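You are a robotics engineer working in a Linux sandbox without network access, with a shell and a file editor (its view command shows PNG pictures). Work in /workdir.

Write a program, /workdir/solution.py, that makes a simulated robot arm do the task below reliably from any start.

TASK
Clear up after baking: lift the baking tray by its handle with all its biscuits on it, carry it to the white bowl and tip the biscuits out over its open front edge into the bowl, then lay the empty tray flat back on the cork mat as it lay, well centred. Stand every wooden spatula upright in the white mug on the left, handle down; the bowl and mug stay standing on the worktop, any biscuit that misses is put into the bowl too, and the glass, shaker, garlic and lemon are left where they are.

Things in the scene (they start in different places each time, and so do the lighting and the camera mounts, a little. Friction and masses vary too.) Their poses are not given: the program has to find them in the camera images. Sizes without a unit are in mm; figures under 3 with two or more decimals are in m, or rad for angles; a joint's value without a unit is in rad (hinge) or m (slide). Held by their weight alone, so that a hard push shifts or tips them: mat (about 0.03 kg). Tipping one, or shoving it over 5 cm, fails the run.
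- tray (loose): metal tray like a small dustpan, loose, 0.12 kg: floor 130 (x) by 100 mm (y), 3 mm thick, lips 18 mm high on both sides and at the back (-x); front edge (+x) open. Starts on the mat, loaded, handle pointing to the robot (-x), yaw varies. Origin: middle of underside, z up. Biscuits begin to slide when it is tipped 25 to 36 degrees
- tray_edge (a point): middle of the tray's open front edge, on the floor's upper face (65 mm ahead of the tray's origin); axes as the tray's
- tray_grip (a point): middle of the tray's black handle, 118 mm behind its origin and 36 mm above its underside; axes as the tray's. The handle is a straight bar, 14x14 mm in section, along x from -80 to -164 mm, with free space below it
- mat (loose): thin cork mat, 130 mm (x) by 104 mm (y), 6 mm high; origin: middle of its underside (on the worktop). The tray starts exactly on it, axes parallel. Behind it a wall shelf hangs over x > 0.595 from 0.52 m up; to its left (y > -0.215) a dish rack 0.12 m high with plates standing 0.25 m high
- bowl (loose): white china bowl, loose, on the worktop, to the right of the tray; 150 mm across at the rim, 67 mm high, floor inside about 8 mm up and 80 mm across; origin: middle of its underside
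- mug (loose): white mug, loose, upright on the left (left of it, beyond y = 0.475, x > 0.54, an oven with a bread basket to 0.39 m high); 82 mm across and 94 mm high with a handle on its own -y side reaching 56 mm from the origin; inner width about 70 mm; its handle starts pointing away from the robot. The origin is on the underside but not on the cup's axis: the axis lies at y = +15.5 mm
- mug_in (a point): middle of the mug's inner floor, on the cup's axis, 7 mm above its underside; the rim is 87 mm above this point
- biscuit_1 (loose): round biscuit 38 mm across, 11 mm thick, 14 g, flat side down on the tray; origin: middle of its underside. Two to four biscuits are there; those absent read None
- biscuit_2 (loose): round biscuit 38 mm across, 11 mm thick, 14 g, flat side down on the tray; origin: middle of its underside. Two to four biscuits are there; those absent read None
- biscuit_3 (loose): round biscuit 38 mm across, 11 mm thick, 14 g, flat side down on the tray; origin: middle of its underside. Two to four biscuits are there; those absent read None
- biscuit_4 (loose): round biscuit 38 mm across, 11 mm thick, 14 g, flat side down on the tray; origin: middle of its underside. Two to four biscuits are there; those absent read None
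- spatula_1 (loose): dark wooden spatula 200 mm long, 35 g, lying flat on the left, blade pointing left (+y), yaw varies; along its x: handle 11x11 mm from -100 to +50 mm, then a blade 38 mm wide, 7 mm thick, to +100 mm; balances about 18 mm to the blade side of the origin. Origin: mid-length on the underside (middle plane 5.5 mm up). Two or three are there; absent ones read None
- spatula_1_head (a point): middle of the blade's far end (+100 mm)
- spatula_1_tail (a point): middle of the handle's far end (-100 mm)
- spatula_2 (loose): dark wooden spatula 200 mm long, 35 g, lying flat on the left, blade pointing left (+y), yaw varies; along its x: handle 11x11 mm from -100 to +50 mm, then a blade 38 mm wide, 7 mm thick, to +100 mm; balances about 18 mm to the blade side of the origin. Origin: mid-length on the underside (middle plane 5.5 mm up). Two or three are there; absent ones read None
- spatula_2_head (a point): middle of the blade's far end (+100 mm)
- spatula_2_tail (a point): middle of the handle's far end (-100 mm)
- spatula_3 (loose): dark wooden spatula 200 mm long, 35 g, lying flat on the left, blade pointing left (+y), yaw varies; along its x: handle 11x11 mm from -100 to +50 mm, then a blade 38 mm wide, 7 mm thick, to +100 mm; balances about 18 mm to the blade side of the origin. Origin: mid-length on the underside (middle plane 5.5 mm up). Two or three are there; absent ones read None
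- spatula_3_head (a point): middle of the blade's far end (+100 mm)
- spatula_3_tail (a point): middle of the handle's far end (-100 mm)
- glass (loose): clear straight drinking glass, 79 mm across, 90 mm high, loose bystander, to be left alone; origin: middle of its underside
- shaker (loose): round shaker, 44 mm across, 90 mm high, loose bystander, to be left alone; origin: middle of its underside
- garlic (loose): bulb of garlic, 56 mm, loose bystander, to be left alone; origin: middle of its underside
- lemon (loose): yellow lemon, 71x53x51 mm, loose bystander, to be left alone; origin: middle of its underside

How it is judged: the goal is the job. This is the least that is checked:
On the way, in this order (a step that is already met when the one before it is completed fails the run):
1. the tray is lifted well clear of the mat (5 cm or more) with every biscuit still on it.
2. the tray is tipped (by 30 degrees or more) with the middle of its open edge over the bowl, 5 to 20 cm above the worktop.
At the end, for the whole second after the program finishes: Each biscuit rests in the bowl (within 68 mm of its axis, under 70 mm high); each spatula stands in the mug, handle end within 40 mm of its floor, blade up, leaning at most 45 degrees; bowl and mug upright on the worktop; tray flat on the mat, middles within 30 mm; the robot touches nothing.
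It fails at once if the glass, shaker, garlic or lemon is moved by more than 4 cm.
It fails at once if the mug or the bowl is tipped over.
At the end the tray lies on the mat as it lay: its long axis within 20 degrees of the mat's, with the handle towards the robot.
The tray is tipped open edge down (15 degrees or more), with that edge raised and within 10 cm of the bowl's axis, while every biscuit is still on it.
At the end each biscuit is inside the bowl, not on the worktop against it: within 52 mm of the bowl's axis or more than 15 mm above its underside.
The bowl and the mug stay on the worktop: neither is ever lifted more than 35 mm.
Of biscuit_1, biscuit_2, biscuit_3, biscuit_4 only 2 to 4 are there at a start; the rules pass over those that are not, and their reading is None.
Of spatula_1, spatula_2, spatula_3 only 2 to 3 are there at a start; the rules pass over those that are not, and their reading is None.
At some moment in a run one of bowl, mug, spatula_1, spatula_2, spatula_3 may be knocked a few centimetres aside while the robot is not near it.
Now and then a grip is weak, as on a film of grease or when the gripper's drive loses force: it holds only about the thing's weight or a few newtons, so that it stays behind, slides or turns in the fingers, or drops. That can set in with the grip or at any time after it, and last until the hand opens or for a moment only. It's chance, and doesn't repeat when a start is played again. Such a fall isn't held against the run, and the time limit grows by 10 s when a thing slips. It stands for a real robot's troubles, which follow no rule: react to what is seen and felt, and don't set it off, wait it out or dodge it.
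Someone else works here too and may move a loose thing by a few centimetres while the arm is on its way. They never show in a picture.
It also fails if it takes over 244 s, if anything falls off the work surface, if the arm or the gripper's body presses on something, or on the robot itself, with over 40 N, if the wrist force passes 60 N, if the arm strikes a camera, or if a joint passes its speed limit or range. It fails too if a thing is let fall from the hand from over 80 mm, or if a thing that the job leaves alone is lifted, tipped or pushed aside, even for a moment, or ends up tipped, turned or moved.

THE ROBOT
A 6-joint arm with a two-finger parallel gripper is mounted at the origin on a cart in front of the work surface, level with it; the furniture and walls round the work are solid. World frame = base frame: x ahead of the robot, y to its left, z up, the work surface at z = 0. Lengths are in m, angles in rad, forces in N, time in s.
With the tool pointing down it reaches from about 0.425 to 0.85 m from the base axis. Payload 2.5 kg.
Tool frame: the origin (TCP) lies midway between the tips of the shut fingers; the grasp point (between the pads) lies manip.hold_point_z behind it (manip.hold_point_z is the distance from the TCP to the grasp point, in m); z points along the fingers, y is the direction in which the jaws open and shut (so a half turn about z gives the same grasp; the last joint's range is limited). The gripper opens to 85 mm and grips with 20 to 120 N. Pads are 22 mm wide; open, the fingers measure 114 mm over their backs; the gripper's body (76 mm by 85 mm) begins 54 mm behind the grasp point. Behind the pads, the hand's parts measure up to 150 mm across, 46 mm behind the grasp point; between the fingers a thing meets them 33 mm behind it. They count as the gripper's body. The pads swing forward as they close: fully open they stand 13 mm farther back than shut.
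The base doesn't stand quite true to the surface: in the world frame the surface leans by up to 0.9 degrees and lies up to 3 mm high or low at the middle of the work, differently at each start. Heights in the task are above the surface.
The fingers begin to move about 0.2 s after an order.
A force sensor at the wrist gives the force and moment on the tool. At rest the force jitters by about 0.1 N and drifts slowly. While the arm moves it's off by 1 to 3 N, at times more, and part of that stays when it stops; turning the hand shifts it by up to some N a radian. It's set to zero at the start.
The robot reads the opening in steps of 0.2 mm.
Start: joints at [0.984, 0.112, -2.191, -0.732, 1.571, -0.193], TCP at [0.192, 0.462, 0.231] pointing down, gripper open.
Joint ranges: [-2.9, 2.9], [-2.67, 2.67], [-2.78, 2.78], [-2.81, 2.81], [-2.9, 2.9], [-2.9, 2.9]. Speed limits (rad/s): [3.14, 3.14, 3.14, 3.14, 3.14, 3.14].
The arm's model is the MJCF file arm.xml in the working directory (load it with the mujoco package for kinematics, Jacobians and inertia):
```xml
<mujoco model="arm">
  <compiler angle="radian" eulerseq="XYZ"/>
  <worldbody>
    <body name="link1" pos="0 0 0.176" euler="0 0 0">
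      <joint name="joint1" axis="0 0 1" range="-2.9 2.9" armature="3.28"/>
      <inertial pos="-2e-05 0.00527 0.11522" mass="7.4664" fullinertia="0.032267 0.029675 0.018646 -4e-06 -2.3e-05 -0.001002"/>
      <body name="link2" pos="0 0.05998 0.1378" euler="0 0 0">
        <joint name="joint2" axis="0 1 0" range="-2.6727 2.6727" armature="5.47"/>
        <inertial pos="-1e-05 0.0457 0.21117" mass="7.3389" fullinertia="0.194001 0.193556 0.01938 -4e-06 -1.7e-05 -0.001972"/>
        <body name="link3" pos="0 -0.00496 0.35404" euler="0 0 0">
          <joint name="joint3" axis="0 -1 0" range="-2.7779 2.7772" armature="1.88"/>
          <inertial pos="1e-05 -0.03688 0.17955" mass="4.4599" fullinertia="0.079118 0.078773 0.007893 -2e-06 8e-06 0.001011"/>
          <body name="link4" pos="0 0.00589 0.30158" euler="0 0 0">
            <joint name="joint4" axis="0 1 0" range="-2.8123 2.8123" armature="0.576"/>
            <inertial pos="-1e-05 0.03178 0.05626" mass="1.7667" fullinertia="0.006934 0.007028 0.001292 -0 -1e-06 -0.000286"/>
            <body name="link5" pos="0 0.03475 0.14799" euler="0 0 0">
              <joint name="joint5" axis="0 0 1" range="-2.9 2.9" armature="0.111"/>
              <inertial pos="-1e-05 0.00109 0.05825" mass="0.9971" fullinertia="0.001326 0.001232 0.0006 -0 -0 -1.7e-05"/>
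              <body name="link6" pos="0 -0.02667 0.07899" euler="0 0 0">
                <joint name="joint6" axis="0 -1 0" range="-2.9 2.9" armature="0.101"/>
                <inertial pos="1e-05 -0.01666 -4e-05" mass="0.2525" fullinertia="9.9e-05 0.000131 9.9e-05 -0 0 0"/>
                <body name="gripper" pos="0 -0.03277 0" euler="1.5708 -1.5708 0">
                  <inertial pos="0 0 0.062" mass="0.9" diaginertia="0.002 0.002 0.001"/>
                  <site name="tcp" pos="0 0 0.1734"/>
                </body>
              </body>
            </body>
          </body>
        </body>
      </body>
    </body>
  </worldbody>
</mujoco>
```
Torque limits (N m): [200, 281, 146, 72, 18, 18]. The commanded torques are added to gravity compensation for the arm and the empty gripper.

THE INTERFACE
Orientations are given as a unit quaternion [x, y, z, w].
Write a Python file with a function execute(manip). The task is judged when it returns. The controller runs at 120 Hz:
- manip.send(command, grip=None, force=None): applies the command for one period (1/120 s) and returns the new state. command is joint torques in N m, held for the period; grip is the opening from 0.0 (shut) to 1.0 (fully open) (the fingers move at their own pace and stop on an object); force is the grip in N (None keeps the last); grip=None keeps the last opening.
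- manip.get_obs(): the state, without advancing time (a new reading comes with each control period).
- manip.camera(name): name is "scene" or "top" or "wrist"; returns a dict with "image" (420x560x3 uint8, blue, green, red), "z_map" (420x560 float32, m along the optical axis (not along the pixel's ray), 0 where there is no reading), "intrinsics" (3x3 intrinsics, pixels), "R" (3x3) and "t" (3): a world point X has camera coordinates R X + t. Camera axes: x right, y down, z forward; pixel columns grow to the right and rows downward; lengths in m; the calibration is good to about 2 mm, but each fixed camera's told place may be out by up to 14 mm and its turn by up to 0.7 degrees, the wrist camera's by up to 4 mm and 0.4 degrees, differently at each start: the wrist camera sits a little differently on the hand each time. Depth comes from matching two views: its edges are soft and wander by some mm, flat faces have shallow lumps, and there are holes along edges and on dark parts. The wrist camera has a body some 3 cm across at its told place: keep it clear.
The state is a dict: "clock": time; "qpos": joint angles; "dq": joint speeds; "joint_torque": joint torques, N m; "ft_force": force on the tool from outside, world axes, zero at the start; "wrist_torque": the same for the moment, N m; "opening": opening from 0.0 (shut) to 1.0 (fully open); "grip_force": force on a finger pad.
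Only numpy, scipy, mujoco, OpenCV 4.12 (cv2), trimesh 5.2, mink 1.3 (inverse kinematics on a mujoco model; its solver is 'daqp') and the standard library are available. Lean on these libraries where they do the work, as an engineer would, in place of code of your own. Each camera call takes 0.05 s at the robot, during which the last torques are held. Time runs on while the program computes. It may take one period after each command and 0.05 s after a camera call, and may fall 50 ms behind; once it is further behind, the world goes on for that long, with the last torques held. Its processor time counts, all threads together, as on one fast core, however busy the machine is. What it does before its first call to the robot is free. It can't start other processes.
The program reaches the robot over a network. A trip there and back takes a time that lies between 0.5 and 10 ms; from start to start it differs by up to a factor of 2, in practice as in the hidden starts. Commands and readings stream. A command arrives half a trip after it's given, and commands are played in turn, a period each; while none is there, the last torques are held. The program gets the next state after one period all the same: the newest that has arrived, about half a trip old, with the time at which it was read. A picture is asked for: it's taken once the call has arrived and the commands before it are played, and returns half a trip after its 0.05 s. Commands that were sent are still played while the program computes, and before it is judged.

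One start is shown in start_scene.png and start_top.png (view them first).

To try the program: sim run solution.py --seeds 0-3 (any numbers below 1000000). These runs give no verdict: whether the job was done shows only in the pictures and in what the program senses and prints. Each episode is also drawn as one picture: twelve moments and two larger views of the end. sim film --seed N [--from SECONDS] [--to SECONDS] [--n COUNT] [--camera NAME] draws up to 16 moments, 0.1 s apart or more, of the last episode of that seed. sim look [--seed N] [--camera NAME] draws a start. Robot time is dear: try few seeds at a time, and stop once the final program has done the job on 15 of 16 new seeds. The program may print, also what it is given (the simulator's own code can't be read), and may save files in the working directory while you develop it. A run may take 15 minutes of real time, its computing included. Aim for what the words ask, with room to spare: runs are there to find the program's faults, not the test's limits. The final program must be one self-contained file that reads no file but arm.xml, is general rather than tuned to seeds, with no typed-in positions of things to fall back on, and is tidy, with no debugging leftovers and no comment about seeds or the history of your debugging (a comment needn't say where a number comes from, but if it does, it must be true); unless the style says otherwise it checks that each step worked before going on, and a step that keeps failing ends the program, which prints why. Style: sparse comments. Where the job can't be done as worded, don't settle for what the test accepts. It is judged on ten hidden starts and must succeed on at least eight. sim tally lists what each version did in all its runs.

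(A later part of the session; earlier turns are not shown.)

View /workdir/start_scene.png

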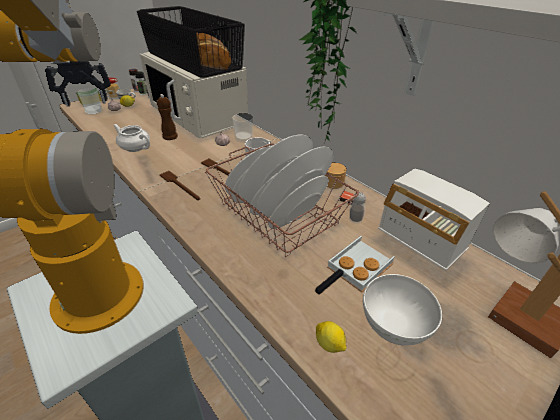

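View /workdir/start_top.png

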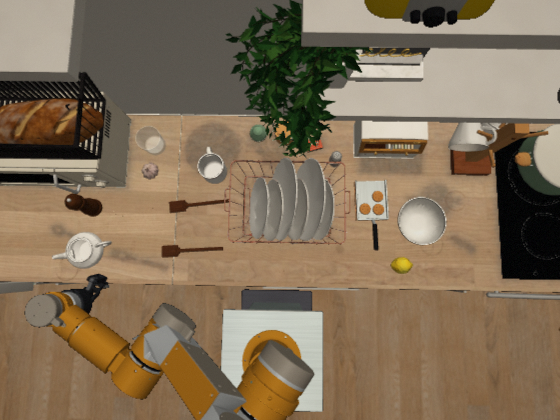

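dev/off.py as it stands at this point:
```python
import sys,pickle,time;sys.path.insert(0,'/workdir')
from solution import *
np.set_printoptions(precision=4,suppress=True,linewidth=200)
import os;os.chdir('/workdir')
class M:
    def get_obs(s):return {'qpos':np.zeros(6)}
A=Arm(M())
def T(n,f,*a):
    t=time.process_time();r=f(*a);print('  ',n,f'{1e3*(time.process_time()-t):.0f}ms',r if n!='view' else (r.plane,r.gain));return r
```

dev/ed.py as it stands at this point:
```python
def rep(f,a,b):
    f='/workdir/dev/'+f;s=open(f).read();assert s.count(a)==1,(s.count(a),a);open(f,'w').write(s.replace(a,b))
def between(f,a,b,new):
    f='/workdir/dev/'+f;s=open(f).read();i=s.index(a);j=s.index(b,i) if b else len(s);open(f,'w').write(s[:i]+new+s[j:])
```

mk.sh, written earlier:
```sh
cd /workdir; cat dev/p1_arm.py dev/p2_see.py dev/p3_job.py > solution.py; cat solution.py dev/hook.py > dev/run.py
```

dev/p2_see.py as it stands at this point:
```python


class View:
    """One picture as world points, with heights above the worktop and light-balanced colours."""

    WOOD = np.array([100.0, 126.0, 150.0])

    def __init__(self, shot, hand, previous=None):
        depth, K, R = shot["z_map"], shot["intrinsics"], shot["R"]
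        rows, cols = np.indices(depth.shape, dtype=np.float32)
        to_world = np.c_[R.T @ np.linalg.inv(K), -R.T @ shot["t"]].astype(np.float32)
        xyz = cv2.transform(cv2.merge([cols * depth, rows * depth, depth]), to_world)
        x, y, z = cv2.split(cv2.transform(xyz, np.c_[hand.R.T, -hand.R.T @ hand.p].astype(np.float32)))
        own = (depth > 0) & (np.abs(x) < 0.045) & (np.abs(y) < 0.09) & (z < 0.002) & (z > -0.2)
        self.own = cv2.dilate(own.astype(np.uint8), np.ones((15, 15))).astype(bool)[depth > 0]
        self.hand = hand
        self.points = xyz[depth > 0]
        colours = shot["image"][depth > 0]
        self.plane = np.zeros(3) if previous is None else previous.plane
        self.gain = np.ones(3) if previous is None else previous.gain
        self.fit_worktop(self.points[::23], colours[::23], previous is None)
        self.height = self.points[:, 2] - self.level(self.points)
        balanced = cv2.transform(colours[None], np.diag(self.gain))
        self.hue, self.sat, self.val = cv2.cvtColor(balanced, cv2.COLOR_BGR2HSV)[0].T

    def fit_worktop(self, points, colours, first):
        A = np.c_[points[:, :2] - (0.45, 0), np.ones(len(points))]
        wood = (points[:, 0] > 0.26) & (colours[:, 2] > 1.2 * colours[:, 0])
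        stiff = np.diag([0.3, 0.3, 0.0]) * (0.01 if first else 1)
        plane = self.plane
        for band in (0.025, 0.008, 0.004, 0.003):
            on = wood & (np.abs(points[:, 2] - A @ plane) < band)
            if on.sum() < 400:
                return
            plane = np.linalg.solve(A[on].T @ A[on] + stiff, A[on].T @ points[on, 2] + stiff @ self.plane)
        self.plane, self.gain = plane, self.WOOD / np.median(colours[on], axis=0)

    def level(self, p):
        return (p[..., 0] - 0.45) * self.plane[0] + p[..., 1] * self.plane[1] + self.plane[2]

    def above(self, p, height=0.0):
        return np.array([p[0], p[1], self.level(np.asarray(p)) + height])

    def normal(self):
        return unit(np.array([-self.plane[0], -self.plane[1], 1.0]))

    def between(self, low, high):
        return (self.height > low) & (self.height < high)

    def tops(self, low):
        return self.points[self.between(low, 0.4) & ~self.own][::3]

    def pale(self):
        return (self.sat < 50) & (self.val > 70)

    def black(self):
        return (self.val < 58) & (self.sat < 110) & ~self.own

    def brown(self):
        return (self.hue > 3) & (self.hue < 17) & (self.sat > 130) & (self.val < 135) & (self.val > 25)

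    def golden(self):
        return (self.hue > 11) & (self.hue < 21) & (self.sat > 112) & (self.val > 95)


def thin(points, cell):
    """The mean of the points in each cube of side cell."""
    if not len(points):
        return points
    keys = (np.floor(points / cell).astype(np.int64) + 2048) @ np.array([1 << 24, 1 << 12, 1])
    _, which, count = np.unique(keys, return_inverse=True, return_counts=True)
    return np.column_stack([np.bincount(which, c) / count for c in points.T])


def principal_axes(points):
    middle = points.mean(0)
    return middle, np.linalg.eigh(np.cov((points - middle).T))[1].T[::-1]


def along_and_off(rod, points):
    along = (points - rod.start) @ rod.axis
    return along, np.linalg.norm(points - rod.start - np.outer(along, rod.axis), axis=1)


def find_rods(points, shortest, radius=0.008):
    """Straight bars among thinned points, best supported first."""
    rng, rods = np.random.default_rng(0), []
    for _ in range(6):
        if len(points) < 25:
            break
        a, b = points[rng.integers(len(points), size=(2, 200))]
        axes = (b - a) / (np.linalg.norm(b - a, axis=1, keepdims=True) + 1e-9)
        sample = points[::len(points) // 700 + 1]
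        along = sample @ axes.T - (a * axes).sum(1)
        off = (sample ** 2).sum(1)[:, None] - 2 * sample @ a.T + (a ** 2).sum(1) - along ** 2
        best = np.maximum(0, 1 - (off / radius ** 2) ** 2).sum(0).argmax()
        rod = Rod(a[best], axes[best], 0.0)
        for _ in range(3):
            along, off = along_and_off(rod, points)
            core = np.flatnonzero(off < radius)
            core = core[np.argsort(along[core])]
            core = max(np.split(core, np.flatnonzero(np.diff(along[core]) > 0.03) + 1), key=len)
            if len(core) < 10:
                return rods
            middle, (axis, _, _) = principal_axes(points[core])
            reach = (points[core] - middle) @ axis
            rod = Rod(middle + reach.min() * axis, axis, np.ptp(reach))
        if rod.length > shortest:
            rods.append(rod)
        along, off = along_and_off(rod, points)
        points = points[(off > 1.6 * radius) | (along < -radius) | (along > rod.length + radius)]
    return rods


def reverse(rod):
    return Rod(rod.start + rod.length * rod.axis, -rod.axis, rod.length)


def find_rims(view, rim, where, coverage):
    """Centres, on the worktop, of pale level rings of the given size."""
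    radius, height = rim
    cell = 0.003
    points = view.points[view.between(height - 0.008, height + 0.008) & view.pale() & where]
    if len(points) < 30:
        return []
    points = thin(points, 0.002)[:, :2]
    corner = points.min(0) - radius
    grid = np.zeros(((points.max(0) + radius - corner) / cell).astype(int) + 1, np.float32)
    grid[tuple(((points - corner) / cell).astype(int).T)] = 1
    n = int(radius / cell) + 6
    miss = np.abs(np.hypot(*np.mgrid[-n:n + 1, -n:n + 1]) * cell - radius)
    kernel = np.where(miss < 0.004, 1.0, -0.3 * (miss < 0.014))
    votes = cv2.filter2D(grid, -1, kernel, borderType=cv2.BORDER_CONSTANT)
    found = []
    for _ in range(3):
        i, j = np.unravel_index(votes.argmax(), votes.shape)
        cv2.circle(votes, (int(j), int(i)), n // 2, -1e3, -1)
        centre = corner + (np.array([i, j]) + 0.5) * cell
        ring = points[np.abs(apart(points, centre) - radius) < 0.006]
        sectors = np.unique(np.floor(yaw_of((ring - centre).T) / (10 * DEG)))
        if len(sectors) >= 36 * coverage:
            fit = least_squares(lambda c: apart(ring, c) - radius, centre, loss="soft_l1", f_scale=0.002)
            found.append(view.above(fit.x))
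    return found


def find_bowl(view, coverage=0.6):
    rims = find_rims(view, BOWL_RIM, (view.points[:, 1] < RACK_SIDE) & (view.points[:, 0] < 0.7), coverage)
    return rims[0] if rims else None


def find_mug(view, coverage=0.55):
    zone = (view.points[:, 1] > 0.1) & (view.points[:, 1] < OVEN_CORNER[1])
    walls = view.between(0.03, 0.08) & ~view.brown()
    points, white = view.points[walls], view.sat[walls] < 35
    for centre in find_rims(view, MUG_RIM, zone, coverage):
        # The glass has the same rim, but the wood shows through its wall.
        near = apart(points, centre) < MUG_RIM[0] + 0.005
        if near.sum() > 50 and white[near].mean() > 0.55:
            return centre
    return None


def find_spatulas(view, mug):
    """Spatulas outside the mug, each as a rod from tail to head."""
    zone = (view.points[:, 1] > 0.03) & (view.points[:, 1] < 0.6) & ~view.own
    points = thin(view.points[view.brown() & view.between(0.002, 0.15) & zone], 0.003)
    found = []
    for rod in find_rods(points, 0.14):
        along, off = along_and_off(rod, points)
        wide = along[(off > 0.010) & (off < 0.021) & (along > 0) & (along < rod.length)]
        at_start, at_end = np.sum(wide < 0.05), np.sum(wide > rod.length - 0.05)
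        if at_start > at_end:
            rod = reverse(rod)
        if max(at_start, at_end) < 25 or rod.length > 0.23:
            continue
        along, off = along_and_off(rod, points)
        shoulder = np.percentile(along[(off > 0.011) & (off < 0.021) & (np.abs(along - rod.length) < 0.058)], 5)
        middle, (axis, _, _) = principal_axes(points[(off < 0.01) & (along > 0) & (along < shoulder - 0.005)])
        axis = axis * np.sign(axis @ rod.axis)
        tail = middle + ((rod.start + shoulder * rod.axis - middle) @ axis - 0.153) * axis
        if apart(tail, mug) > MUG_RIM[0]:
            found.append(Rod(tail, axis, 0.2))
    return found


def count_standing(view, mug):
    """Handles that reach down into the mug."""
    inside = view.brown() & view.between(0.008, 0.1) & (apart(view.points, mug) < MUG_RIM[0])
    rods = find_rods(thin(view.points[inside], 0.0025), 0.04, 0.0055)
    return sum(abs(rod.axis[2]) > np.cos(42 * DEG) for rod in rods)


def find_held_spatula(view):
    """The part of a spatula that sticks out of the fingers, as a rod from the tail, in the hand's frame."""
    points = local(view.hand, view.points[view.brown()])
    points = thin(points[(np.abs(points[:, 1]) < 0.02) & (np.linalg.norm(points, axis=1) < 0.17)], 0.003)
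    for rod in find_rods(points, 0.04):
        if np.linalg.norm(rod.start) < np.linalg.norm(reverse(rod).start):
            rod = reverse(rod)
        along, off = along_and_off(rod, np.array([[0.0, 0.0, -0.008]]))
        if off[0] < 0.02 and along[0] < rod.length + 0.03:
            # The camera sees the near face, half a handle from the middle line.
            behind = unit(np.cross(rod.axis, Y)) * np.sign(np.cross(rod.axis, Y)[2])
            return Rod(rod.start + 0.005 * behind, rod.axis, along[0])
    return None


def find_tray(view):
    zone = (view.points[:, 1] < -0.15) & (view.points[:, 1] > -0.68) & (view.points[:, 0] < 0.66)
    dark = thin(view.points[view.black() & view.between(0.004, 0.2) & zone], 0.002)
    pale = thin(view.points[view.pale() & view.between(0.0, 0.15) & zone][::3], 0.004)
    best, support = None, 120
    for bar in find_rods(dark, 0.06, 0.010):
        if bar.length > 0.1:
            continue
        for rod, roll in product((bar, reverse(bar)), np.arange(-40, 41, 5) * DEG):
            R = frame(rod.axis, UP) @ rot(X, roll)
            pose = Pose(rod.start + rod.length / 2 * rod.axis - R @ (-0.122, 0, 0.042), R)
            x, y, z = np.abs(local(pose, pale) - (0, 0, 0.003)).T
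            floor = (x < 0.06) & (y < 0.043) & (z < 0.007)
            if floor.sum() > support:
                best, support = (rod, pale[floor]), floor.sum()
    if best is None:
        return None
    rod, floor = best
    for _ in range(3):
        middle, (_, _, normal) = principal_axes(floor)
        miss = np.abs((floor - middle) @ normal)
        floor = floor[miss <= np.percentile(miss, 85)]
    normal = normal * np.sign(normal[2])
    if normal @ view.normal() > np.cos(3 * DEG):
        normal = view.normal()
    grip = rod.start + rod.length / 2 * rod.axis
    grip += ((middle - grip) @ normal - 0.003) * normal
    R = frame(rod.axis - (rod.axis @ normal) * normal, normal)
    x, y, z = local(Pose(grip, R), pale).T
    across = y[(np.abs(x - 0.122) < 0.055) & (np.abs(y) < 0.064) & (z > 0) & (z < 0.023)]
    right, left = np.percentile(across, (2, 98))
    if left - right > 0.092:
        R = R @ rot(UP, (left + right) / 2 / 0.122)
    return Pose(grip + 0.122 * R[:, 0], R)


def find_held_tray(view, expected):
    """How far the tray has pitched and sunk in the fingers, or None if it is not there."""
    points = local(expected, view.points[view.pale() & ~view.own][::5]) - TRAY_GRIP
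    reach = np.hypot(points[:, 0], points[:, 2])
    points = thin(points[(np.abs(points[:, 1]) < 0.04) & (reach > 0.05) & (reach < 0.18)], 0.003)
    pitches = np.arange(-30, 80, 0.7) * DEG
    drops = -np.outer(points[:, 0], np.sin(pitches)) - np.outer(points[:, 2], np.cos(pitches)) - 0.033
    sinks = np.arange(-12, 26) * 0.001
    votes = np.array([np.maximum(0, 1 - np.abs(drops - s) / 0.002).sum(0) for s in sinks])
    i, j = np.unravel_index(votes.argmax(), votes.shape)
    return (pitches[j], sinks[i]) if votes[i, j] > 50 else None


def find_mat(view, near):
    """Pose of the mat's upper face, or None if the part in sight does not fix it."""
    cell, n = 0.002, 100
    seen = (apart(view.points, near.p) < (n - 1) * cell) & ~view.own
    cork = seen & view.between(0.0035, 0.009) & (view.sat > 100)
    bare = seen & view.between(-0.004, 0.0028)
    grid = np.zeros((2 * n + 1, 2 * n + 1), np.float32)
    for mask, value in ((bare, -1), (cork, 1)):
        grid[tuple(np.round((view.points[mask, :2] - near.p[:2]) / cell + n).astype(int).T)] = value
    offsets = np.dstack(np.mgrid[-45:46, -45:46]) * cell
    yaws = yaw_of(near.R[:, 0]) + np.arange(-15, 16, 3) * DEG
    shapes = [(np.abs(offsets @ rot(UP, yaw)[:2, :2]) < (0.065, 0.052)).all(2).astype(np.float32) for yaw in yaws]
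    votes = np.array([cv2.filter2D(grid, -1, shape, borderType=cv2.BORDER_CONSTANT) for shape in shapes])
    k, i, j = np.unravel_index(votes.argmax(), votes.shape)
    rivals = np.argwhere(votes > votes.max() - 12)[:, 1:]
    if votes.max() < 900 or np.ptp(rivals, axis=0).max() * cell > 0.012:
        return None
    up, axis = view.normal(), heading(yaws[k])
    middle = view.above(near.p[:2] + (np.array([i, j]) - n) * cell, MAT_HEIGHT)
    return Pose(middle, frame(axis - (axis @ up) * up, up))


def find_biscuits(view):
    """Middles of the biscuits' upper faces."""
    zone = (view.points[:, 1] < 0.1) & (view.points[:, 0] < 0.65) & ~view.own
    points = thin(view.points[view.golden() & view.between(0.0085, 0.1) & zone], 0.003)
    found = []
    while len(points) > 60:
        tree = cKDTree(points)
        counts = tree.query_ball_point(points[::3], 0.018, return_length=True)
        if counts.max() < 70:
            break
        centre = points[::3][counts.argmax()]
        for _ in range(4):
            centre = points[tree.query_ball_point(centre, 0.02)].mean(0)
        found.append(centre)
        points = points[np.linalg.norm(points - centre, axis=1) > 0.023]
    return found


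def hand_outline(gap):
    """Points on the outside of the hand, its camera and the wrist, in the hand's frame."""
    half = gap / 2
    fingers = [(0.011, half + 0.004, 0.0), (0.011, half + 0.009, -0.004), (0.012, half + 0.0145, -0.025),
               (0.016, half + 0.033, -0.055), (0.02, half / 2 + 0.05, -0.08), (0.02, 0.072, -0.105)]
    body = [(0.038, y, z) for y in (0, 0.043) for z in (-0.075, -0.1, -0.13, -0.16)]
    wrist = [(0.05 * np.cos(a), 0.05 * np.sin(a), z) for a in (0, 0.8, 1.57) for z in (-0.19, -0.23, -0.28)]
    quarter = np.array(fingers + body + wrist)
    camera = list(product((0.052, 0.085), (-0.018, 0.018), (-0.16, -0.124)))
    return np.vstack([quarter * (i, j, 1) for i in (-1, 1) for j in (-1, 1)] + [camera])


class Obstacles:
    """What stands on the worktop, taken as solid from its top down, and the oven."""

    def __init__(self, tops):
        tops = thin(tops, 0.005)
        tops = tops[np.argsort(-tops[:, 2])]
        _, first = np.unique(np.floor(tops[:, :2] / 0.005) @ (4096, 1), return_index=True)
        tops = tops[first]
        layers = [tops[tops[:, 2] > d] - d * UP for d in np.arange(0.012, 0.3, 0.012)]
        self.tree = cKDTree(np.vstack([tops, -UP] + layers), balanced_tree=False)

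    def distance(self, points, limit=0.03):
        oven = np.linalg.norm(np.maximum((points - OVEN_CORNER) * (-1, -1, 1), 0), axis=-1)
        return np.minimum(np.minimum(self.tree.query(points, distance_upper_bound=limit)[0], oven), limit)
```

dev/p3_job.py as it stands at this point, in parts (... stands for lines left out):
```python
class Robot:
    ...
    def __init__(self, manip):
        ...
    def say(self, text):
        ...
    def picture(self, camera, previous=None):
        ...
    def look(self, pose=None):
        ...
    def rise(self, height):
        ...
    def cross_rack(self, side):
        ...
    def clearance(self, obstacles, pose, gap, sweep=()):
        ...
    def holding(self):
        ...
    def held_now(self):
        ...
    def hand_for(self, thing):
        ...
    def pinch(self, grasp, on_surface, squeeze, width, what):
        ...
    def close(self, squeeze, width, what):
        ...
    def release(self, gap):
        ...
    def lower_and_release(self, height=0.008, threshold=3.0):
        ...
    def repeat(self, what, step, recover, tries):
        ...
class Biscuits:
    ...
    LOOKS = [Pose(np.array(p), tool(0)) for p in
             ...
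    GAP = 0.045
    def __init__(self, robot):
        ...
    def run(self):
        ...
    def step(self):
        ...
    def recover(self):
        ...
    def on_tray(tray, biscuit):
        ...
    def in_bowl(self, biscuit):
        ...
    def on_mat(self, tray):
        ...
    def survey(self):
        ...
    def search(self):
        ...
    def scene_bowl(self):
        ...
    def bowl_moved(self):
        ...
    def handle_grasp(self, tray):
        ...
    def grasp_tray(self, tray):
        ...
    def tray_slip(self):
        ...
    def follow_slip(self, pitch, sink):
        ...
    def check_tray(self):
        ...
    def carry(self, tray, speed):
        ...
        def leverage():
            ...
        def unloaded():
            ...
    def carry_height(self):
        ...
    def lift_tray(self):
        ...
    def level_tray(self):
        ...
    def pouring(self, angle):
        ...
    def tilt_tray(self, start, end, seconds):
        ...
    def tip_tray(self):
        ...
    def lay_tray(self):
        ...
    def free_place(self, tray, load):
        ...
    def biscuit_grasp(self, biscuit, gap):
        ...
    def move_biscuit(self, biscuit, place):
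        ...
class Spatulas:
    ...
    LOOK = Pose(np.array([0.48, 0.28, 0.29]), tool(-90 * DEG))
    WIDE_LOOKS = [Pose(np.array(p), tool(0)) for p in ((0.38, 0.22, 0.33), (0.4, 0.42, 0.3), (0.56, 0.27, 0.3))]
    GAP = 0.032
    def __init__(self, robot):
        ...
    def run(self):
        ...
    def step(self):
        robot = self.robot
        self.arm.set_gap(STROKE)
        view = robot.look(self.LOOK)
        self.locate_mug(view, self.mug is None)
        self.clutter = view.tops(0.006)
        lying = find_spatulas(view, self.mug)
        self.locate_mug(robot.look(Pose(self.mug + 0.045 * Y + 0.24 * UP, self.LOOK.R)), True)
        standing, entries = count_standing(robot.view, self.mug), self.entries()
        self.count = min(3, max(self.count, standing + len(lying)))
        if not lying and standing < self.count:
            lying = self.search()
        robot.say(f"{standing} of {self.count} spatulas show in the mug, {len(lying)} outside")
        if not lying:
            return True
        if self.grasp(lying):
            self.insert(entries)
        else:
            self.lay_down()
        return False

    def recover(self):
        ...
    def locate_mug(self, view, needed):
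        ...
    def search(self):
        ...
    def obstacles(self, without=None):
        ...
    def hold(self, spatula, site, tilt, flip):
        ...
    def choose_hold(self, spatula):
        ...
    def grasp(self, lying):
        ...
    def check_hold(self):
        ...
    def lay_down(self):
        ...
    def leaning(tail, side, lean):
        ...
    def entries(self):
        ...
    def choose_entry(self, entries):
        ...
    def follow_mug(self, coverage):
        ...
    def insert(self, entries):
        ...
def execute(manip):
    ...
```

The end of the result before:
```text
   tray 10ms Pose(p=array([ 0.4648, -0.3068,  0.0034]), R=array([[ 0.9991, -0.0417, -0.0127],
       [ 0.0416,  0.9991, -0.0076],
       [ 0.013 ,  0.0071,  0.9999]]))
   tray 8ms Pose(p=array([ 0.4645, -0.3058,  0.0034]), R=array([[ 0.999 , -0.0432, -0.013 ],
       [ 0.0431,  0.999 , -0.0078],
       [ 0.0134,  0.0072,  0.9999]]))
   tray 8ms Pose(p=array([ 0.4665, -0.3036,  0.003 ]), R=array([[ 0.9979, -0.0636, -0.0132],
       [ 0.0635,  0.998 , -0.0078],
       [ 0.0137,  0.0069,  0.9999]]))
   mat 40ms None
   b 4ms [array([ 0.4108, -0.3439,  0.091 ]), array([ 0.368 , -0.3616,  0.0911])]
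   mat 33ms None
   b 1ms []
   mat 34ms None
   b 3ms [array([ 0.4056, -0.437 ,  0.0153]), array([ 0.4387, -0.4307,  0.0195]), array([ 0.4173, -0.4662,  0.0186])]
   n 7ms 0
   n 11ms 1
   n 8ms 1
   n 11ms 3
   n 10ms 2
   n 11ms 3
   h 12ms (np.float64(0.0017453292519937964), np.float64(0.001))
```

```bash
cd /workdir/dev; python -c "
from off import *
r=pickle.load(open('data/r0.pkl','rb'))['shots'];v=None;V={}
for i,(t,n,c,p) in enumerate(r):
  if n=='wrist': v=V[i]=View(c,Pose(*p),v)
t=T('tray',find_tray,V[0])
v=V[12];ok=r[12][2]['z_map']>0
def im(a):
  o=np.zeros(ok.shape,'u1');o[ok]=np.clip(a,0,255);return cv2.applyColorMap(o,cv2.COLORMAP_TURBO)
print(v.plane,v.gain)
cv2.imwrite('pics/a.png',np.hstack([r[12][2]['image'],im((v.height+.005)/.02*255),im(v.sat)]))
"
```

View /workdir/pics/a.png

```text
   tray 10ms Pose(p=array([ 0.4648, -0.3068,  0.0034]), R=array([[ 0.9991, -0.0417, -0.0127],
       [ 0.0416,  0.9991, -0.0076],
       [ 0.013 ,  0.0071,  0.9999]]))
[ 0.037  -0.0216 -0.0066] [0.8772 0.8936 0.8824]
```

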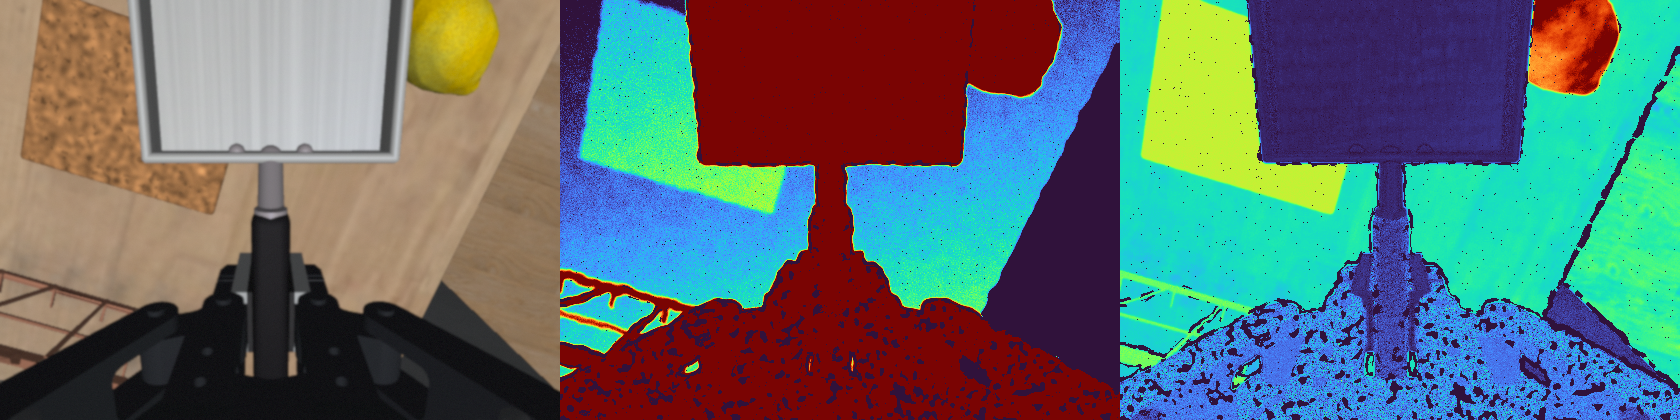

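```bash
cd /workdir/dev; python - <<'E'
from ed import *
rep('p2_see.py',"""        wood = (points[:, 0] > 0.26) & (colours[:, 2] > 1.2 * colours[:, 0])
        stiff = np.diag([0.3, 0.3, 0.0]) * (0.01 if first else 1)
""","""        warmth = colours[:, 2] * self.gain[2] / (colours[:, 0] * self.gain[0] + 1)
        wood = (points[:, 0] > 0.26) & (warmth > 1.15) & (warmth < (2.1 if first else 1.8))
        stiff = np.diag([2.0, 2.0, 0.0]) * (0.001 if first else 1)
""")
rep('p2_see.py',"view.between(0.0035, 0.009) & (view.sat > 100)","view.between(0.003, 0.009) & (view.sat > 115)")
rep('p2_see.py',"view.between(-0.004, 0.0028)","view.between(-0.004, 0.004) & (view.sat < 110)")
rep('p3_job.py',"self.count = min(3, max(self.count, standing + len(lying)))","self.count = max(self.count, len(lying))")
E
sh mk.sh; python -c "
from off import *
r=pickle.load(open('data/r0.pkl','rb'))['shots'];v=None;V={}
for i,(t,n,c,p) in enumerate(r):
  if n=='wrist': v=V[i]=View(c,Pose(*p),v);print(i,v.plane,v.gain)
t=T('tray',find_tray,V[0])
for i in (11,12,13):T('mat',find_mat,V[i],t);T('b',find_biscuits,V[i])
"; cd ..; time sim run dev/run.py --seeds 0-2
```

```text
0 [ 0.0127  0.0076 -0.0008] [1.0309 1.0413 1.0417]
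2 [ 0.0132  0.0076 -0.001 ] [0.9615 0.9767 0.9677]
3 [ 0.0128  0.0071 -0.0011] [0.9174 0.9265 0.9202]
4 [ 0.013   0.0077 -0.0008] [1.0309 1.0413 1.0417]
6 [ 0.0129  0.0075 -0.0011] [0.9615 0.9692 0.9677]
7 [ 0.0125  0.0071 -0.0012] [0.885  0.8936 0.8876]
8 [ 0.0132  0.007  -0.0011] [0.9174 0.9265 0.9202]
11 [ 0.0167  0.0075 -0.0008] [0.8333 0.8514 0.8523]
12 [ 0.0171  0.0069 -0.0009] [0.8547 0.875  0.8772]
13 [ 0.014   0.0073 -0.001 ] [0.9346 0.9403 0.9375]
14 [ 0.0133  0.0078 -0.0007] [1.0204 1.0328 1.0274]
15 [ 0.0176  0.0022 -0.002 ] [0.9524 0.9692 0.9677]
16 [ 0.0174  0.0028 -0.0022] [0.9709 0.9844 0.9804]
17 [ 0.0172  0.0026 -0.0019] [0.8403 0.8571 0.8571]
18 [ 0.0172  0.0055 -0.0023] [0.8333 0.8456 0.8475]
19 [ 0.0129 -0.001  -0.001 ] [0.7519 0.773  0.7812]
20 [ 0.0116  0.0005 -0.0013] [0.7353 0.773  0.7937]
21 [ 0.0175  0.0018 -0.0018] [0.9709 0.9844 0.9868]
22 [ 0.0175  0.0026 -0.0022] [0.9434 0.9545 0.9554]
23 [ 0.017   0.0017 -0.0016] [0.8696 0.8811 0.8824]
24 [ 0.0165  0.0039 -0.0018] [0.8547 0.869  0.8671]
25 [ 0.0129 -0.0006 -0.0012] [0.7519 0.7778 0.7812]
26 [ 0.0113  0.0016 -0.0013] [0.6897 0.7241 0.7463]
27 [ 0.0179  0.0017 -0.0018] [0.9901 1.     1.    ]
28 [ 0.0175  0.0022 -0.0021] [0.9259 0.9403 0.9434]
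29 [ 0.0163  0.0025 -0.0016] [0.8333 0.8456 0.8475]
30 [ 0.0168  0.0056 -0.002 ] [0.9009 0.913  0.9146]
31 [ 0.0133 -0.0014 -0.0011] [0.7299 0.7545 0.7614]
32 [ 0.0129  0.002  -0.0018] [0.6667 0.7    0.7143]
33 [ 0.0181  0.0019 -0.002 ] [1.0101 1.0244 1.0204]
   tray 11ms Pose(p=array([ 0.4648, -0.3068,  0.0034]), R=array([[ 0.9991, -0.0417, -0.0127],
       [ 0.0416,  0.9991, -0.0076],
       [ 0.013 ,  0.0071,  0.9999]]))
   mat 46ms Pose(p=array([ 0.4688, -0.3108,  0.0032]), R=array([[ 0.999 , -0.0416, -0.0167],
       [ 0.0415,  0.9991, -0.0075],
       [ 0.017 ,  0.0068,  0.9998]]))
   b 4ms [array([ 0.4109, -0.3439,  0.091 ]), array([ 0.368 , -0.3616,  0.0911])]
   mat 36ms Pose(p=array([ 0.4668, -0.3088,  0.0032]), R=array([[ 0.9998,  0.0108, -0.0171],
       [-0.0109,  0.9999, -0.0069],
       [ 0.017 ,  0.0071,  0.9998]]))
   b 2ms []
   mat 36ms None
   b 4ms [array([ 0.4056, -0.437 ,  0.0153]), array([ 0.4387, -0.4307,  0.0195]), array([ 0.4173, -0.4662,  0.0186])]
seed 0: stopped at 199.07 s: the program stopped with an error, or used up its computing time (199.07 s, 0.05 s of it while the program computed)
  peaks (forces smoothed over 0.04 s; joint_speed as a share of its limit): {'wrist_N': 35.43, 'joint_speed': 0.7}; upsets: ['mug knocked at 43.0 s']
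  printed:
    Traceback (most recent call last):
      File "/workdir/dev/run.py", line 1226, in execute
        _pk.dump(rec, open(f'data/r{n}.pkl', 'wb')); print('record', n)
        ~~~~~~~~^^^^^^^^^^^^^^^^^^^^^^^^^^^^^^^^^^^
    OSError: [Errno 27] File too large
       4.0 s  3 biscuits on the tray
       4.0 s  DBG tray [0. 0. 0.] [0. 0. 0.] load 3 strays 0 all 3
       8.1 s  DBG sag (np.float64(0.8), np.float64(0.001)) m [-0.033 -0.115  0.003]
       9.3 s  DBG sag (np.float64(0.1), np.float64(0.0)) m [-0.028 -0.135  0.006]
       9.5 s  DBG bowl [ 0.0009 -0.0003  0.0003]
      10.8 s  DBG bowl [-0.0002  0.0004  0.    ]
      11.0 s  DBG sag (np.float64(0.1), np.float64(0.0)) m [-0.014 -0.11   0.012]
      15.6 s  DBG sag (np.float64(0.1), np.float64(0.0)) m [-0.013  0.773  0.016]
      18.2 s  DBG sag (np.float64(0.1), np.float64(0.0)) m [-0.011 -0.06  -0.001]
      18.2 s  DBG mat [ 0.0042 -0.0016 -0.0006] 0.0026451037939881536
      19.6 s  DBG sag (np.float64(0.1), np.float64(0.0)) m [-0.039 -0.095  0.009]
      21.4 s  DBG laid [ 0.     -0.     -0.0018]
      23.9 s  DBG tray [ 0.001  0.001 -0.   ] [-0. -0.  1.] load 0 strays 0 all 2
      27.3 s  DBG biscuit [ 0.628 -0.689  0.028] room -0.0007
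      32.9 s  setback: the fingers missed the biscuit
      36.8 s  DBG tray [ 0.002  0.003 -0.   ] [ 0. -0.  1.] load 0 strays 0 all 2
      40.2 s  DBG biscuit [ 0.63  -0.688  0.029] room -0.0004
      45.8 s  setback: the fingers missed the biscuit
      49.7 s  DBG tray [ 0.003  0.003 -0.   ] [ 0. -0.  1.] load 0 strays 0 all 3
      49.7 s  tray on the mat; 3 of 3 biscuits show in the bowl, none outside
      55.3 s  0 of 3 spatulas show in the mug, 3 outside
      55.3 s  DBG hold 0.0100 True (0.118, 0.5235987755982988, 0) [0.503 0.159 0.016] [-0.14  0.99  0.01]
      56.9 s  DBG refined 0.0013
      59.4 s  DBG touch [-0.0001 -0.0003 -0.0038]
      60.8 s  DBG held [ 0.1008 -0.0003  0.0647] turned 2.2 59
      61.7 s  DBG entry (array([-0.009,  0.016,  0.   ]), 120, 22) 0.030 mug [0.564 0.234 0.006]
      65.0 s  DBG held [ 0.0996 -0.0004  0.0635] turned 0.5 59
      65.0 s  DBG mug [-0.0012 -0.0015  0.0008]
      66.1 s  DBG held [ 0.1014 -0.0003  0.065 ] turned 0.4 59
      69.6 s  DBG short -0.0058
      76.2 s  1 of 3 spatulas show in the mug, 3 outside
      76.5 s  DBG hold 0.0100 True (0.118, 0.5235987755982988, 0) [0.411 0.159 0.015] [0.06 1.   0.01]
      78.1 s  DBG refined 0.0020
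      80.6 s  DBG touch [-0.0003 -0.0004 -0.0039]
      82.0 s  DBG held [ 0.1013 -0.0002  0.0642] turned 1.7 59
      82.9 s  DBG entry (array([-0.019,  0.   ,  0.   ]), 120, 16) 0.030 mug [0.564 0.234 0.006]
      86.5 s  DBG held [ 0.1001 -0.0003  0.0634] turned 0.3 59
      86.5 s  DBG mug [-0.0009 -0.0017  0.0007]
      87.5 s  DBG held [ 0.0996 -0.0001  0.0637] turned 0.3 59
      90.9 s  DBG short -0.0044
      97.4 s  2 of 3 spatulas show in the mug, 2 outside
      97.8 s  DBG hold 0.0100 True (0.118, 0.5235987755982988, 0) [0.354 0.157 0.014] [-0.13  0.99  0.02]
      99.5 s  DBG refined 0.0027
     102.1 s  DBG touch [-0.0002 -0.0004 -0.0038]
     103.5 s  DBG held [ 0.0995 -0.0006  0.0634] turned 1.9 59
     104.4 s  DBG entry (array([0.01 , 0.016, 0.   ]), 120, 8) 0.030 mug [0.564 0.234 0.006]
     107.9 s  DBG held [ 0.1004 -0.0005  0.064 ] turned 0.5 59
     107.9 s  DBG mug [-0.0013 -0.0016  0.0008]
     108.8 s  DBG held [ 0.1012 -0.0004  0.0647] turned 0.4 59
     112.2 s  DBG short -0.0056
     118.7 s  3 of 3 spatulas show in the mug, 3 outside
     119.7 s  DBG hold 0.0023 True (0.118, 0.5235987755982988, 0) [ 0.534  0.282 -0.02 ] [ 0.29 -0.49  0.82]
     123.7 s  setback: the hand ran into something
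     128.6 s  3 of 3 spatulas show in the mug, 2 outside
     129.3 s  DBG hold 0.0015 True (0.118, 0.5235987755982988, 0) [ 0.551  0.276 -0.031] [ 0.23 -0.37  0.9 ]
     133.3 s  setback: the hand ran into something
     138.2 s  3 of 3 spatulas show in the mug, 2 outside
     138.9 s  DBG hold 0.0019 True (0.118, 0.5235987755982988, 0) [ 0.551  0.278 -0.028] [ 0.22 -0.4   0.89]
     142.9 s  setback: the hand ran into something
     147.8 s  3 of 3 spatulas show in the mug, 2 outside
     148.5 s  DBG hold 0.0015 True (0.118, 0.5235987755982988, 0) [ 0.555  0.279 -0.028] [ 0.19 -0.4   0.9 ]
     152.4 s  setback: the hand ran into something
     157.2 s  3 of 3 spatulas show in the mug, 2 outside
     157.9 s  DBG hold 0.0015 True (0.118, 0.5235987755982988, 0) [ 0.559  0.279 -0.028] [ 0.16 -0.41  0.9 ]
     161.8 s  setback: the hand ran into something
     166.6 s  3 of 3 spatulas show in the mug, 2 outside
     167.2 s  DBG hold 0.0027 True (0.118, 0.5235987755982988, 0) [ 0.555  0.279 -0.027] [ 0.18 -0.42  0.89]
     171.1 s  setback: the hand ran into something
     175.9 s  3 of 3 spatulas show in the mug, 2 outside
     176.6 s  DBG hold 0.0021 True (0.106, 0.5235987755982988, 0) [ 0.562  0.281 -0.028] [ 0.12 -0.44  0.89]
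     180.4 s  setback: the hand ran into something
     185.1 s  3 of 3 spatulas show in the mug, 2 outside
     185.8 s  DBG hold 0.0021 True (0.118, 0.5235987755982988, 0) [ 0.56   0.282 -0.028] [ 0.14 -0.45  0.88]
     189.6 s  setback: the hand ran into something
     194.3 s  3 of 3 spatulas show in the mug, 2 outside
     195.0 s  DBG hold 0.0017 True (0.118, 0.5235987755982988, 0) [ 0.537  0.276 -0.026] [ 0.12 -0.48  0.87]
     198.8 s  setback: the hand ran into something
     198.8 s  stopped: could not stand the spatulas in the mug: the hand ran into something
seed 1: stopped at 244.01 s: out of time (244.01 s)
  peaks (forces smoothed over 0.04 s; joint_speed as a share of its limit): {'wrist_N': 7.98, 'joint_speed': 0.7}; upsets: ['spatula_1 knocked at 36.8 s']
  printed:
       4.0 s  4 biscuits on the tray
       4.0 s  DBG tray [0. 0. 0.] [0. 0. 0.] load 4 strays 0 all 4
       8.1 s  DBG sag (np.float64(0.8), np.float64(0.0)) m [-0.012 -0.138  0.004]
       9.3 s  DBG sag (np.float64(-0.6), np.float64(0.001)) m [-0.004 -0.174  0.001]
       9.5 s  DBG bowl [-0.0003  0.      0.0003]
      10.9 s  DBG bowl [-0.0012  0.0002  0.0001]
      11.2 s  DBG sag (np.float64(0.8), np.float64(-0.001)) m [-0.012 -0.143  0.005]
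      15.8 s  DBG sag (np.float64(-0.6), np.float64(0.001)) m [-0.011  0.733  0.007]
      18.4 s  DBG sag (np.float64(0.8), np.float64(-0.001)) m [-0.023 -0.085  0.01 ]
      18.4 s  DBG mat [ 0.0054 -0.0048  0.0001] -2.9975842774941532
      19.9 s  DBG sag (np.float64(-0.6), np.float64(0.001)) m [-0.012 -0.11   0.   ]
      21.7 s  DBG laid [ 0.     -0.     -0.0007]
      24.2 s  DBG tray [ 0.003  0.006 -0.   ] [-0. -0.  1.] load 0 strays 0 all 4
      24.2 s  tray on the mat; 4 of 4 biscuits show in the bowl, none outside
      29.8 s  0 of 2 spatulas show in the mug, 2 outside
      29.8 s  DBG hold 0.0100 True (0.118, 0.5235987755982988, 0) [0.504 0.153 0.01 ] [-0.11  0.99 -0.  ]
      31.4 s  DBG refined 0.0009
      33.9 s  DBG touch [-0.0001 -0.0003 -0.0028]
      35.3 s  DBG held [ 0.097  -0.0024  0.0603] turned 2.2 59
      36.2 s  DBG entry (array([-0.009,  0.016,  0.   ]), 120, 22) 0.030 mug [ 0.604  0.2   -0.001]
      39.6 s  DBG held [-0.0358 -0.0041 -0.0212] turned 178.4 59
      40.0 s  DBG entry None 0.000 mug [ 0.604  0.2   -0.001]
      40.0 s  setback: no way into the mug with this hold
      49.4 s  0 of 2 spatulas show in the mug, 2 outside
      49.5 s  DBG hold 0.0092 True (0.13, 0.5235987755982988, 0) [0.384 0.183 0.012] [-0.04  1.   -0.  ]
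      51.4 s  DBG refined 0.0019
      53.8 s  DBG touch [-0.0003 -0.0004 -0.0027]
      55.2 s  DBG held [ 0.1054 -0.0043  0.0644] turned 1.0 59
      56.1 s  DBG entry (array([-0.009,  0.016,  0.   ]), 120, 22) 0.030 mug [ 0.604  0.199 -0.001]
      59.7 s  DBG held [ 0.0361 -0.0042  0.0234] turned 0.7 59
      59.7 s  DBG mug [-0.0072 -0.0029  0.0008]
      61.0 s  DBG held [ 0.0532 -0.0028 -0.0012] turned 30.2 77
      61.0 s  DBG entry (array([-0.009,  0.016,  0.   ]), 120, 22) 0.015 mug [ 0.597  0.197 -0.001]
      62.0 s  DBG held [ 0.0478 -0.0035  0.    ] turned 1.7 76
      62.0 s  DBG mug [-0.0003  0.0003  0.0003]
      63.1 s  DBG held [-0.0657 -0.0052  0.016 ] turned 159.9 96
      63.1 s  DBG entry (array([-0.009,  0.016,  0.   ]), 120, 22) 0.030 mug [ 0.596  0.197 -0.   ]
      66.2 s  DBG held [ 0.0959 -0.0027 -0.03  ] turned 177.5 96
      66.6 s  DBG entry None 0.000 mug [ 0.596  0.197 -0.   ]
      66.6 s  setback: no way into the mug with this hold
      75.5 s  0 of 2 spatulas show in the mug, 2 outside
      75.5 s  DBG hold 0.0100 True (0.118, 0.5235987755982988, 0) [0.46  0.193 0.011] [ 0.01  1.   -0.01]
      77.2 s  DBG refined 0.0009
      79.7 s  DBG touch [-0.0003 -0.0003 -0.0026]
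      81.1 s  DBG held [ 0.096  -0.0025  0.059 ] turned 1.7 59
      82.0 s  DBG entry (array([-0.009,  0.016,  0.   ]), 120, 22) 0.030 mug [ 0.622  0.178 -0.002]
      85.6 s  DBG held [ 0.0354 -0.0032  0.0244] turned 2.0 59
      85.6 s  DBG mug [-0.007  -0.0027  0.0007]
      86.8 s  DBG held [ 0.0638 -0.0034  0.0007] turned 30.7 65
      87.2 s  DBG entry (array([-0.015,  0.012,  0.   ]), 105, 22) 0.008 mug [ 0.615  0.176 -0.001]
      88.6 s  DBG held [ 0.0542 -0.0027  0.0014] turned 1.6 65
      88.6 s  DBG mug [-0.0003  0.0011  0.0002]
      89.8 s  DBG held [ 0.0931 -0.0038 -0.0488] turned 31.4 60
      90.2 s  DBG entry None 0.000 mug [ 0.614  0.177 -0.001]
      90.2 s  setback: no way into the mug with this hold
     101.0 s  0 of 2 spatulas show in the mug, 2 outside
     101.0 s  DBG hold 0.0100 True (0.118, 0.5235987755982988, 0) [0.401 0.175 0.011] [-0.  1.  0.]
     102.8 s  DBG refined 0.0016
     105.2 s  DBG touch [-0.0003 -0.0004 -0.0029]
     106.6 s  DBG held [ 0.095  -0.003   0.0585] turned 1.4 59
     107.5 s  DBG entry (array([-0.009,  0.016,  0.   ]), 120, 22) 0.030 mug [ 0.622  0.177 -0.002]
     111.2 s  DBG held [-0.035  -0.0045 -0.022 ] turned 177.3 59
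     111.6 s  DBG entry None 0.000 mug [ 0.622  0.177 -0.002]
     111.6 s  setback: no way into the mug with this hold
     122.3 s  0 of 2 spatulas show in the mug, 2 outside
     122.4 s  DBG hold 0.0084 True (0.118, 0.3839724354387525, 0) [0.488 0.391 0.01 ] [ 0.01 -1.    0.  ]
     126.1 s  DBG refined 0.0086
     128.6 s  DBG touch [ 0.0004  0.0002 -0.0027]
     130.0 s  DBG held [ 0.1035 -0.003   0.0447] turned 1.8 59
     130.9 s  DBG entry (array([-0.009,  0.016,  0.   ]), 120, 22) 0.030 mug [ 0.622  0.178 -0.002]
     132.4 s  DBG held [ 0.0424 -0.003   0.02  ] turned 1.7 59
     132.4 s  DBG mug [-0.0073 -0.0029  0.0009]
     133.6 s  DBG held [ 0.0697 -0.0036 -0.008 ] turned 30.1 63
     134.0 s  DBG entry (array([-0.015,  0.012,  0.   ]), 105, 22) 0.002 mug [ 0.615  0.175 -0.001]
     135.7 s  DBG held [ 0.0612 -0.0012 -0.0066] turned 2.7 63
     135.7 s  DBG mug [0.0005 0.0018 0.0001]
     136.9 s  DBG held [ 0.091  -0.0044 -0.0603] turned 30.2 59
     137.3 s  DBG entry None 0.000 mug [ 0.615  0.176 -0.001]
     137.3 s  setback: no way into the mug with this hold
     147.9 s  0 of 2 spatulas show in the mug, 2 outside
     148.0 s  DBG hold 0.0100 True (0.118, 0.5235987755982988, 0) [0.411 0.179 0.011] [-0.  1.  0.]
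     149.8 s  DBG refined 0.0011
     152.2 s  DBG touch [-0.0004 -0.0004 -0.0028]
     153.6 s  DBG held [ 0.0981 -0.0027  0.0603] turned 1.7 59
     154.5 s  DBG entry (array([-0.009,  0.016,  0.   ]), 120, 22) 0.030 mug [ 0.623  0.177 -0.002]
     158.2 s  DBG held [-0.0357 -0.0043 -0.0214] turned 178.4 59
     158.6 s  DBG entry None 0.000 mug [ 0.623  0.177 -0.002]
     158.6 s  setback: no way into the mug with this hold
     169.3 s  0 of 2 spatulas show in the mug, 2 outside
     169.3 s  DBG hold 0.0084 True (0.118, 0.3839724354387525, 0) [0.499 0.392 0.01 ] [-0. -1. -0.]
     173.0 s  DBG refined 0.0085
     175.5 s  DBG touch [ 0.0004  0.0002 -0.0027]
     177.0 s  DBG held [ 0.1031 -0.003   0.044 ] turned 1.5 59
     177.8 s  DBG entry (array([-0.009,  0.016,  0.   ]), 120, 22) 0.030 mug [ 0.623  0.178 -0.002]
     179.3 s  DBG held [ 0.0433 -0.0032  0.02  ] turned 1.8 59
     179.3 s  DBG mug [-0.007  -0.0031  0.0008]
     180.5 s  DBG held [ 0.0743 -0.0022 -0.009 ] turned 30.4 63
     180.9 s  DBG entry (array([-0.015,  0.012,  0.   ]), 105, 22) 0.004 mug [ 0.616  0.174 -0.001]
     182.6 s  DBG held [ 0.0656 -0.0025 -0.0069] turned 1.9 63
     182.6 s  DBG mug [0.0013 0.0017 0.0004]
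     183.8 s  DBG held [ 0.0912 -0.0049 -0.0577] turned 28.5 59
     184.2 s  DBG entry None 0.000 mug [ 0.617  0.176 -0.   ]
     184.2 s  setback: no way into the mug with this hold
     194.8 s  0 of 2 spatulas show in the mug, 2 outside
     194.9 s  DBG hold 0.0100 True (0.118, 0.5235987755982988, 0) [0.421 0.198 0.011] [-0.01  1.   -0.01]
     196.7 s  DBG refined 0.0008
     199.1 s  DBG touch [-0.0003 -0.0004 -0.0027]
     200.5 s  DBG held [ 0.0972 -0.0029  0.0598] turned 1.9 59
     201.4 s  DBG entry (array([-0.009,  0.016,  0.   ]), 120, 22) 0.030 mug [ 0.626  0.177 -0.002]
     205.1 s  DBG held [-0.0354 -0.0043 -0.0218] turned 177.7 59
     205.5 s  DBG entry None 0.000 mug [ 0.626  0.177 -0.002]
     205.5 s  setback: no way into the mug with this hold
     216.2 s  0 of 2 spatulas show in the mug, 2 outside
     216.3 s  DBG hold 0.0084 True (0.118, 0.3839724354387525, 0) [0.499 0.392 0.01 ] [ 0. -1. -0.]
     219.9 s  DBG refined 0.0087
     222.4 s  DBG touch [ 0.0004  0.0002 -0.0027]
     223.9 s  DBG held [ 0.1028 -0.0029  0.044 ] turned 1.5 59
     224.8 s  DBG entry (array([-0.009,  0.016,  0.   ]), 120, 22) 0.030 mug [ 0.626  0.177 -0.002]
     226.2 s  DBG held [ 0.04   -0.0032  0.0189] turned 1.8 59
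     226.2 s  DBG mug [-0.0068 -0.0031  0.0009]
     227.5 s  DBG held [ 0.0689 -0.0031 -0.0091] turned 31.1 63
     227.9 s  DBG entry (array([-0.015,  0.012,  0.   ]), 105, 22) 0.002 mug [ 0.619  0.174 -0.001]
     229.6 s  DBG held [ 0.0638 -0.0015 -0.0078] turned 2.4 62
     229.6 s  DBG mug [0.     0.0022 0.    ]
     230.8 s  DBG held [ 0.0907 -0.0034 -0.0609] turned 29.5 59
     231.2 s  DBG entry None 0.000 mug [ 0.619  0.176 -0.001]
     231.2 s  setback: no way into the mug with this hold
     241.8 s  0 of 2 spatulas show in the mug, 2 outside
     241.8 s  DBG hold 0.0100 True (0.118, 0.5235987755982988, 0) [0.42  0.2   0.012] [ 0.01  1.   -0.01]
     243.6 s  DBG refined 0.0009
seed 2: stopped at 128.10 s: the program stopped with an error, or used up its computing time (128.1 s, 0.05 s of it while the program computed)
  peaks (forces smoothed over 0.04 s; joint_speed as a share of its limit): {'wrist_N': 2.88, 'joint_speed': 0.7}; upsets: ['bowl was moved 19 mm at 5.6 s', 'spatula_3 knocked at 47.8 s']
  printed:
    Traceback (most recent call last):
      File "/workdir/dev/run.py", line 1226, in execute
        _pk.dump(rec, open(f'data/r{n}.pkl', 'wb')); print('record', n)
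        ~~~~~~~~^^^^^^^^^^^^^^^^^^^^^^^^^^^^^^^^^^^
    OSError: [Errno 27] File too large
       4.0 s  4 biscuits on the tray
       4.0 s  DBG tray [0. 0. 0.] [0. 0. 0.] load 4 strays 0 all 4
       8.2 s  DBG sag (np.float64(0.8), np.float64(0.0)) m [-0.013 -0.172 -0.005]
       9.4 s  DBG sag (np.float64(0.1), np.float64(0.0)) m [-0.009 -0.183  0.008]
       9.6 s  DBG bowl [ 0.0178 -0.0099 -0.0001]
       9.6 s  the bowl has moved
      10.9 s  DBG bowl [-0.001   0.0008 -0.0003]
      11.1 s  DBG sag (np.float64(0.1), np.float64(0.0)) m [-0.006 -0.186 -0.004]
      15.7 s  DBG sag (np.float64(0.1), np.float64(0.0)) m [0.003 0.769 0.011]
      18.3 s  DBG sag (np.float64(0.1), np.float64(0.0)) m [-0.007 -0.126  0.001]
      18.3 s  DBG mat [ 0.004   0.0003 -0.0003] -0.0008654671819462796
      19.7 s  DBG sag (np.float64(0.1), np.float64(0.0)) m [-0.018 -0.141 -0.001]
      21.5 s  DBG laid [0.     0.     0.0001]
      24.2 s  DBG tray [ 0.002  0.001 -0.   ] [0. 0. 1.] load 0 strays 0 all 3
      27.5 s  DBG biscuit [ 0.629 -0.691  0.021] room -0.0005
      30.6 s  setback: the hand cannot reach [ 0.629 -0.691  0.012]
      34.5 s  DBG tray [ 0.003  0.001 -0.   ] [-0.  0.  1.] load 0 strays 0 all 3
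      38.0 s  DBG biscuit [ 0.628 -0.693  0.021] room -0.5000
      38.0 s  setback: no way to reach a stray biscuit
      40.5 s  DBG tray [ 0.003  0.001 -0.   ] [-0.  0.  0.] load 0 strays 0 all 3
      43.9 s  DBG biscuit [ 0.628 -0.694  0.02 ] room -0.5000
      43.9 s  setback: no way to reach a stray biscuit
      46.3 s  DBG tray [ 0.003  0.    -0.   ] [-0.  0.  0.] load 0 strays 0 all 3
      49.1 s  DBG biscuit [ 0.617 -0.598  0.021] room 0.0006
      54.4 s  setback: the fingers missed the biscuit
      57.3 s  DBG tray [ 0.002  0.001 -0.   ] [-0.  0.  1.] load 0 strays 0 all 3
      60.8 s  DBG biscuit [ 0.63  -0.692  0.02 ] room -0.5000
      60.8 s  setback: no way to reach a stray biscuit
      63.4 s  DBG tray [ 0.002  0.002 -0.   ] [0. 0. 0.] load 0 strays 0 all 3
      66.2 s  DBG biscuit [ 0.618 -0.6    0.021] room 0.0006
      72.5 s  setback: the fingers missed the biscuit
      76.0 s  DBG tray [ 0.003  0.002 -0.   ] [ 0.  0. -0.] load 0 strays 0 all 3
      78.9 s  DBG biscuit [ 0.618 -0.6    0.021] room 0.0009
      85.2 s  setback: the fingers missed the biscuit
      88.7 s  DBG tray [ 0.002  0.002 -0.   ] [ 0.  0. -1.] load 0 strays 0 all 3
      91.8 s  DBG biscuit [ 0.619 -0.651  0.022] room -0.0009
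      96.8 s  setback: the fingers missed the biscuit
     100.7 s  DBG tray [ 0.003  0.002 -0.   ] [-0. -0. -1.] load 0 strays 0 all 3
     103.8 s  DBG biscuit [ 0.618 -0.652  0.022] room -0.0002
     108.7 s  setback: the fingers missed the biscuit
     112.6 s  DBG tray [ 0.004  0.003 -0.   ] [-0.  0. -1.] load 0 strays 0 all 3
     116.1 s  DBG biscuit [ 0.629 -0.694  0.021] room -0.5000
     116.1 s  setback: no way to reach a stray biscuit
     118.7 s  DBG tray [ 0.004  0.004 -0.   ] [ 0. -0. -1.] load 0 strays 0 all 3
     121.5 s  DBG biscuit [ 0.625 -0.6    0.021] room 0.0014
     127.8 s  setback: the fingers missed the biscuit
     127.8 s  stopped: could not get the biscuits into the bowl and the tray onto the mat: the fingers missed the biscuit
seed 0 drawn, picture: /workdir/pics/film_11_0.png
seed 1 drawn, picture: /workdir/pics/film_11_1.png
seed 2 drawn, picture: /workdir/pics/film_11_2.png
3 run

real	9m10.411s
user	0m0.023s
sys	0m0.011s
```

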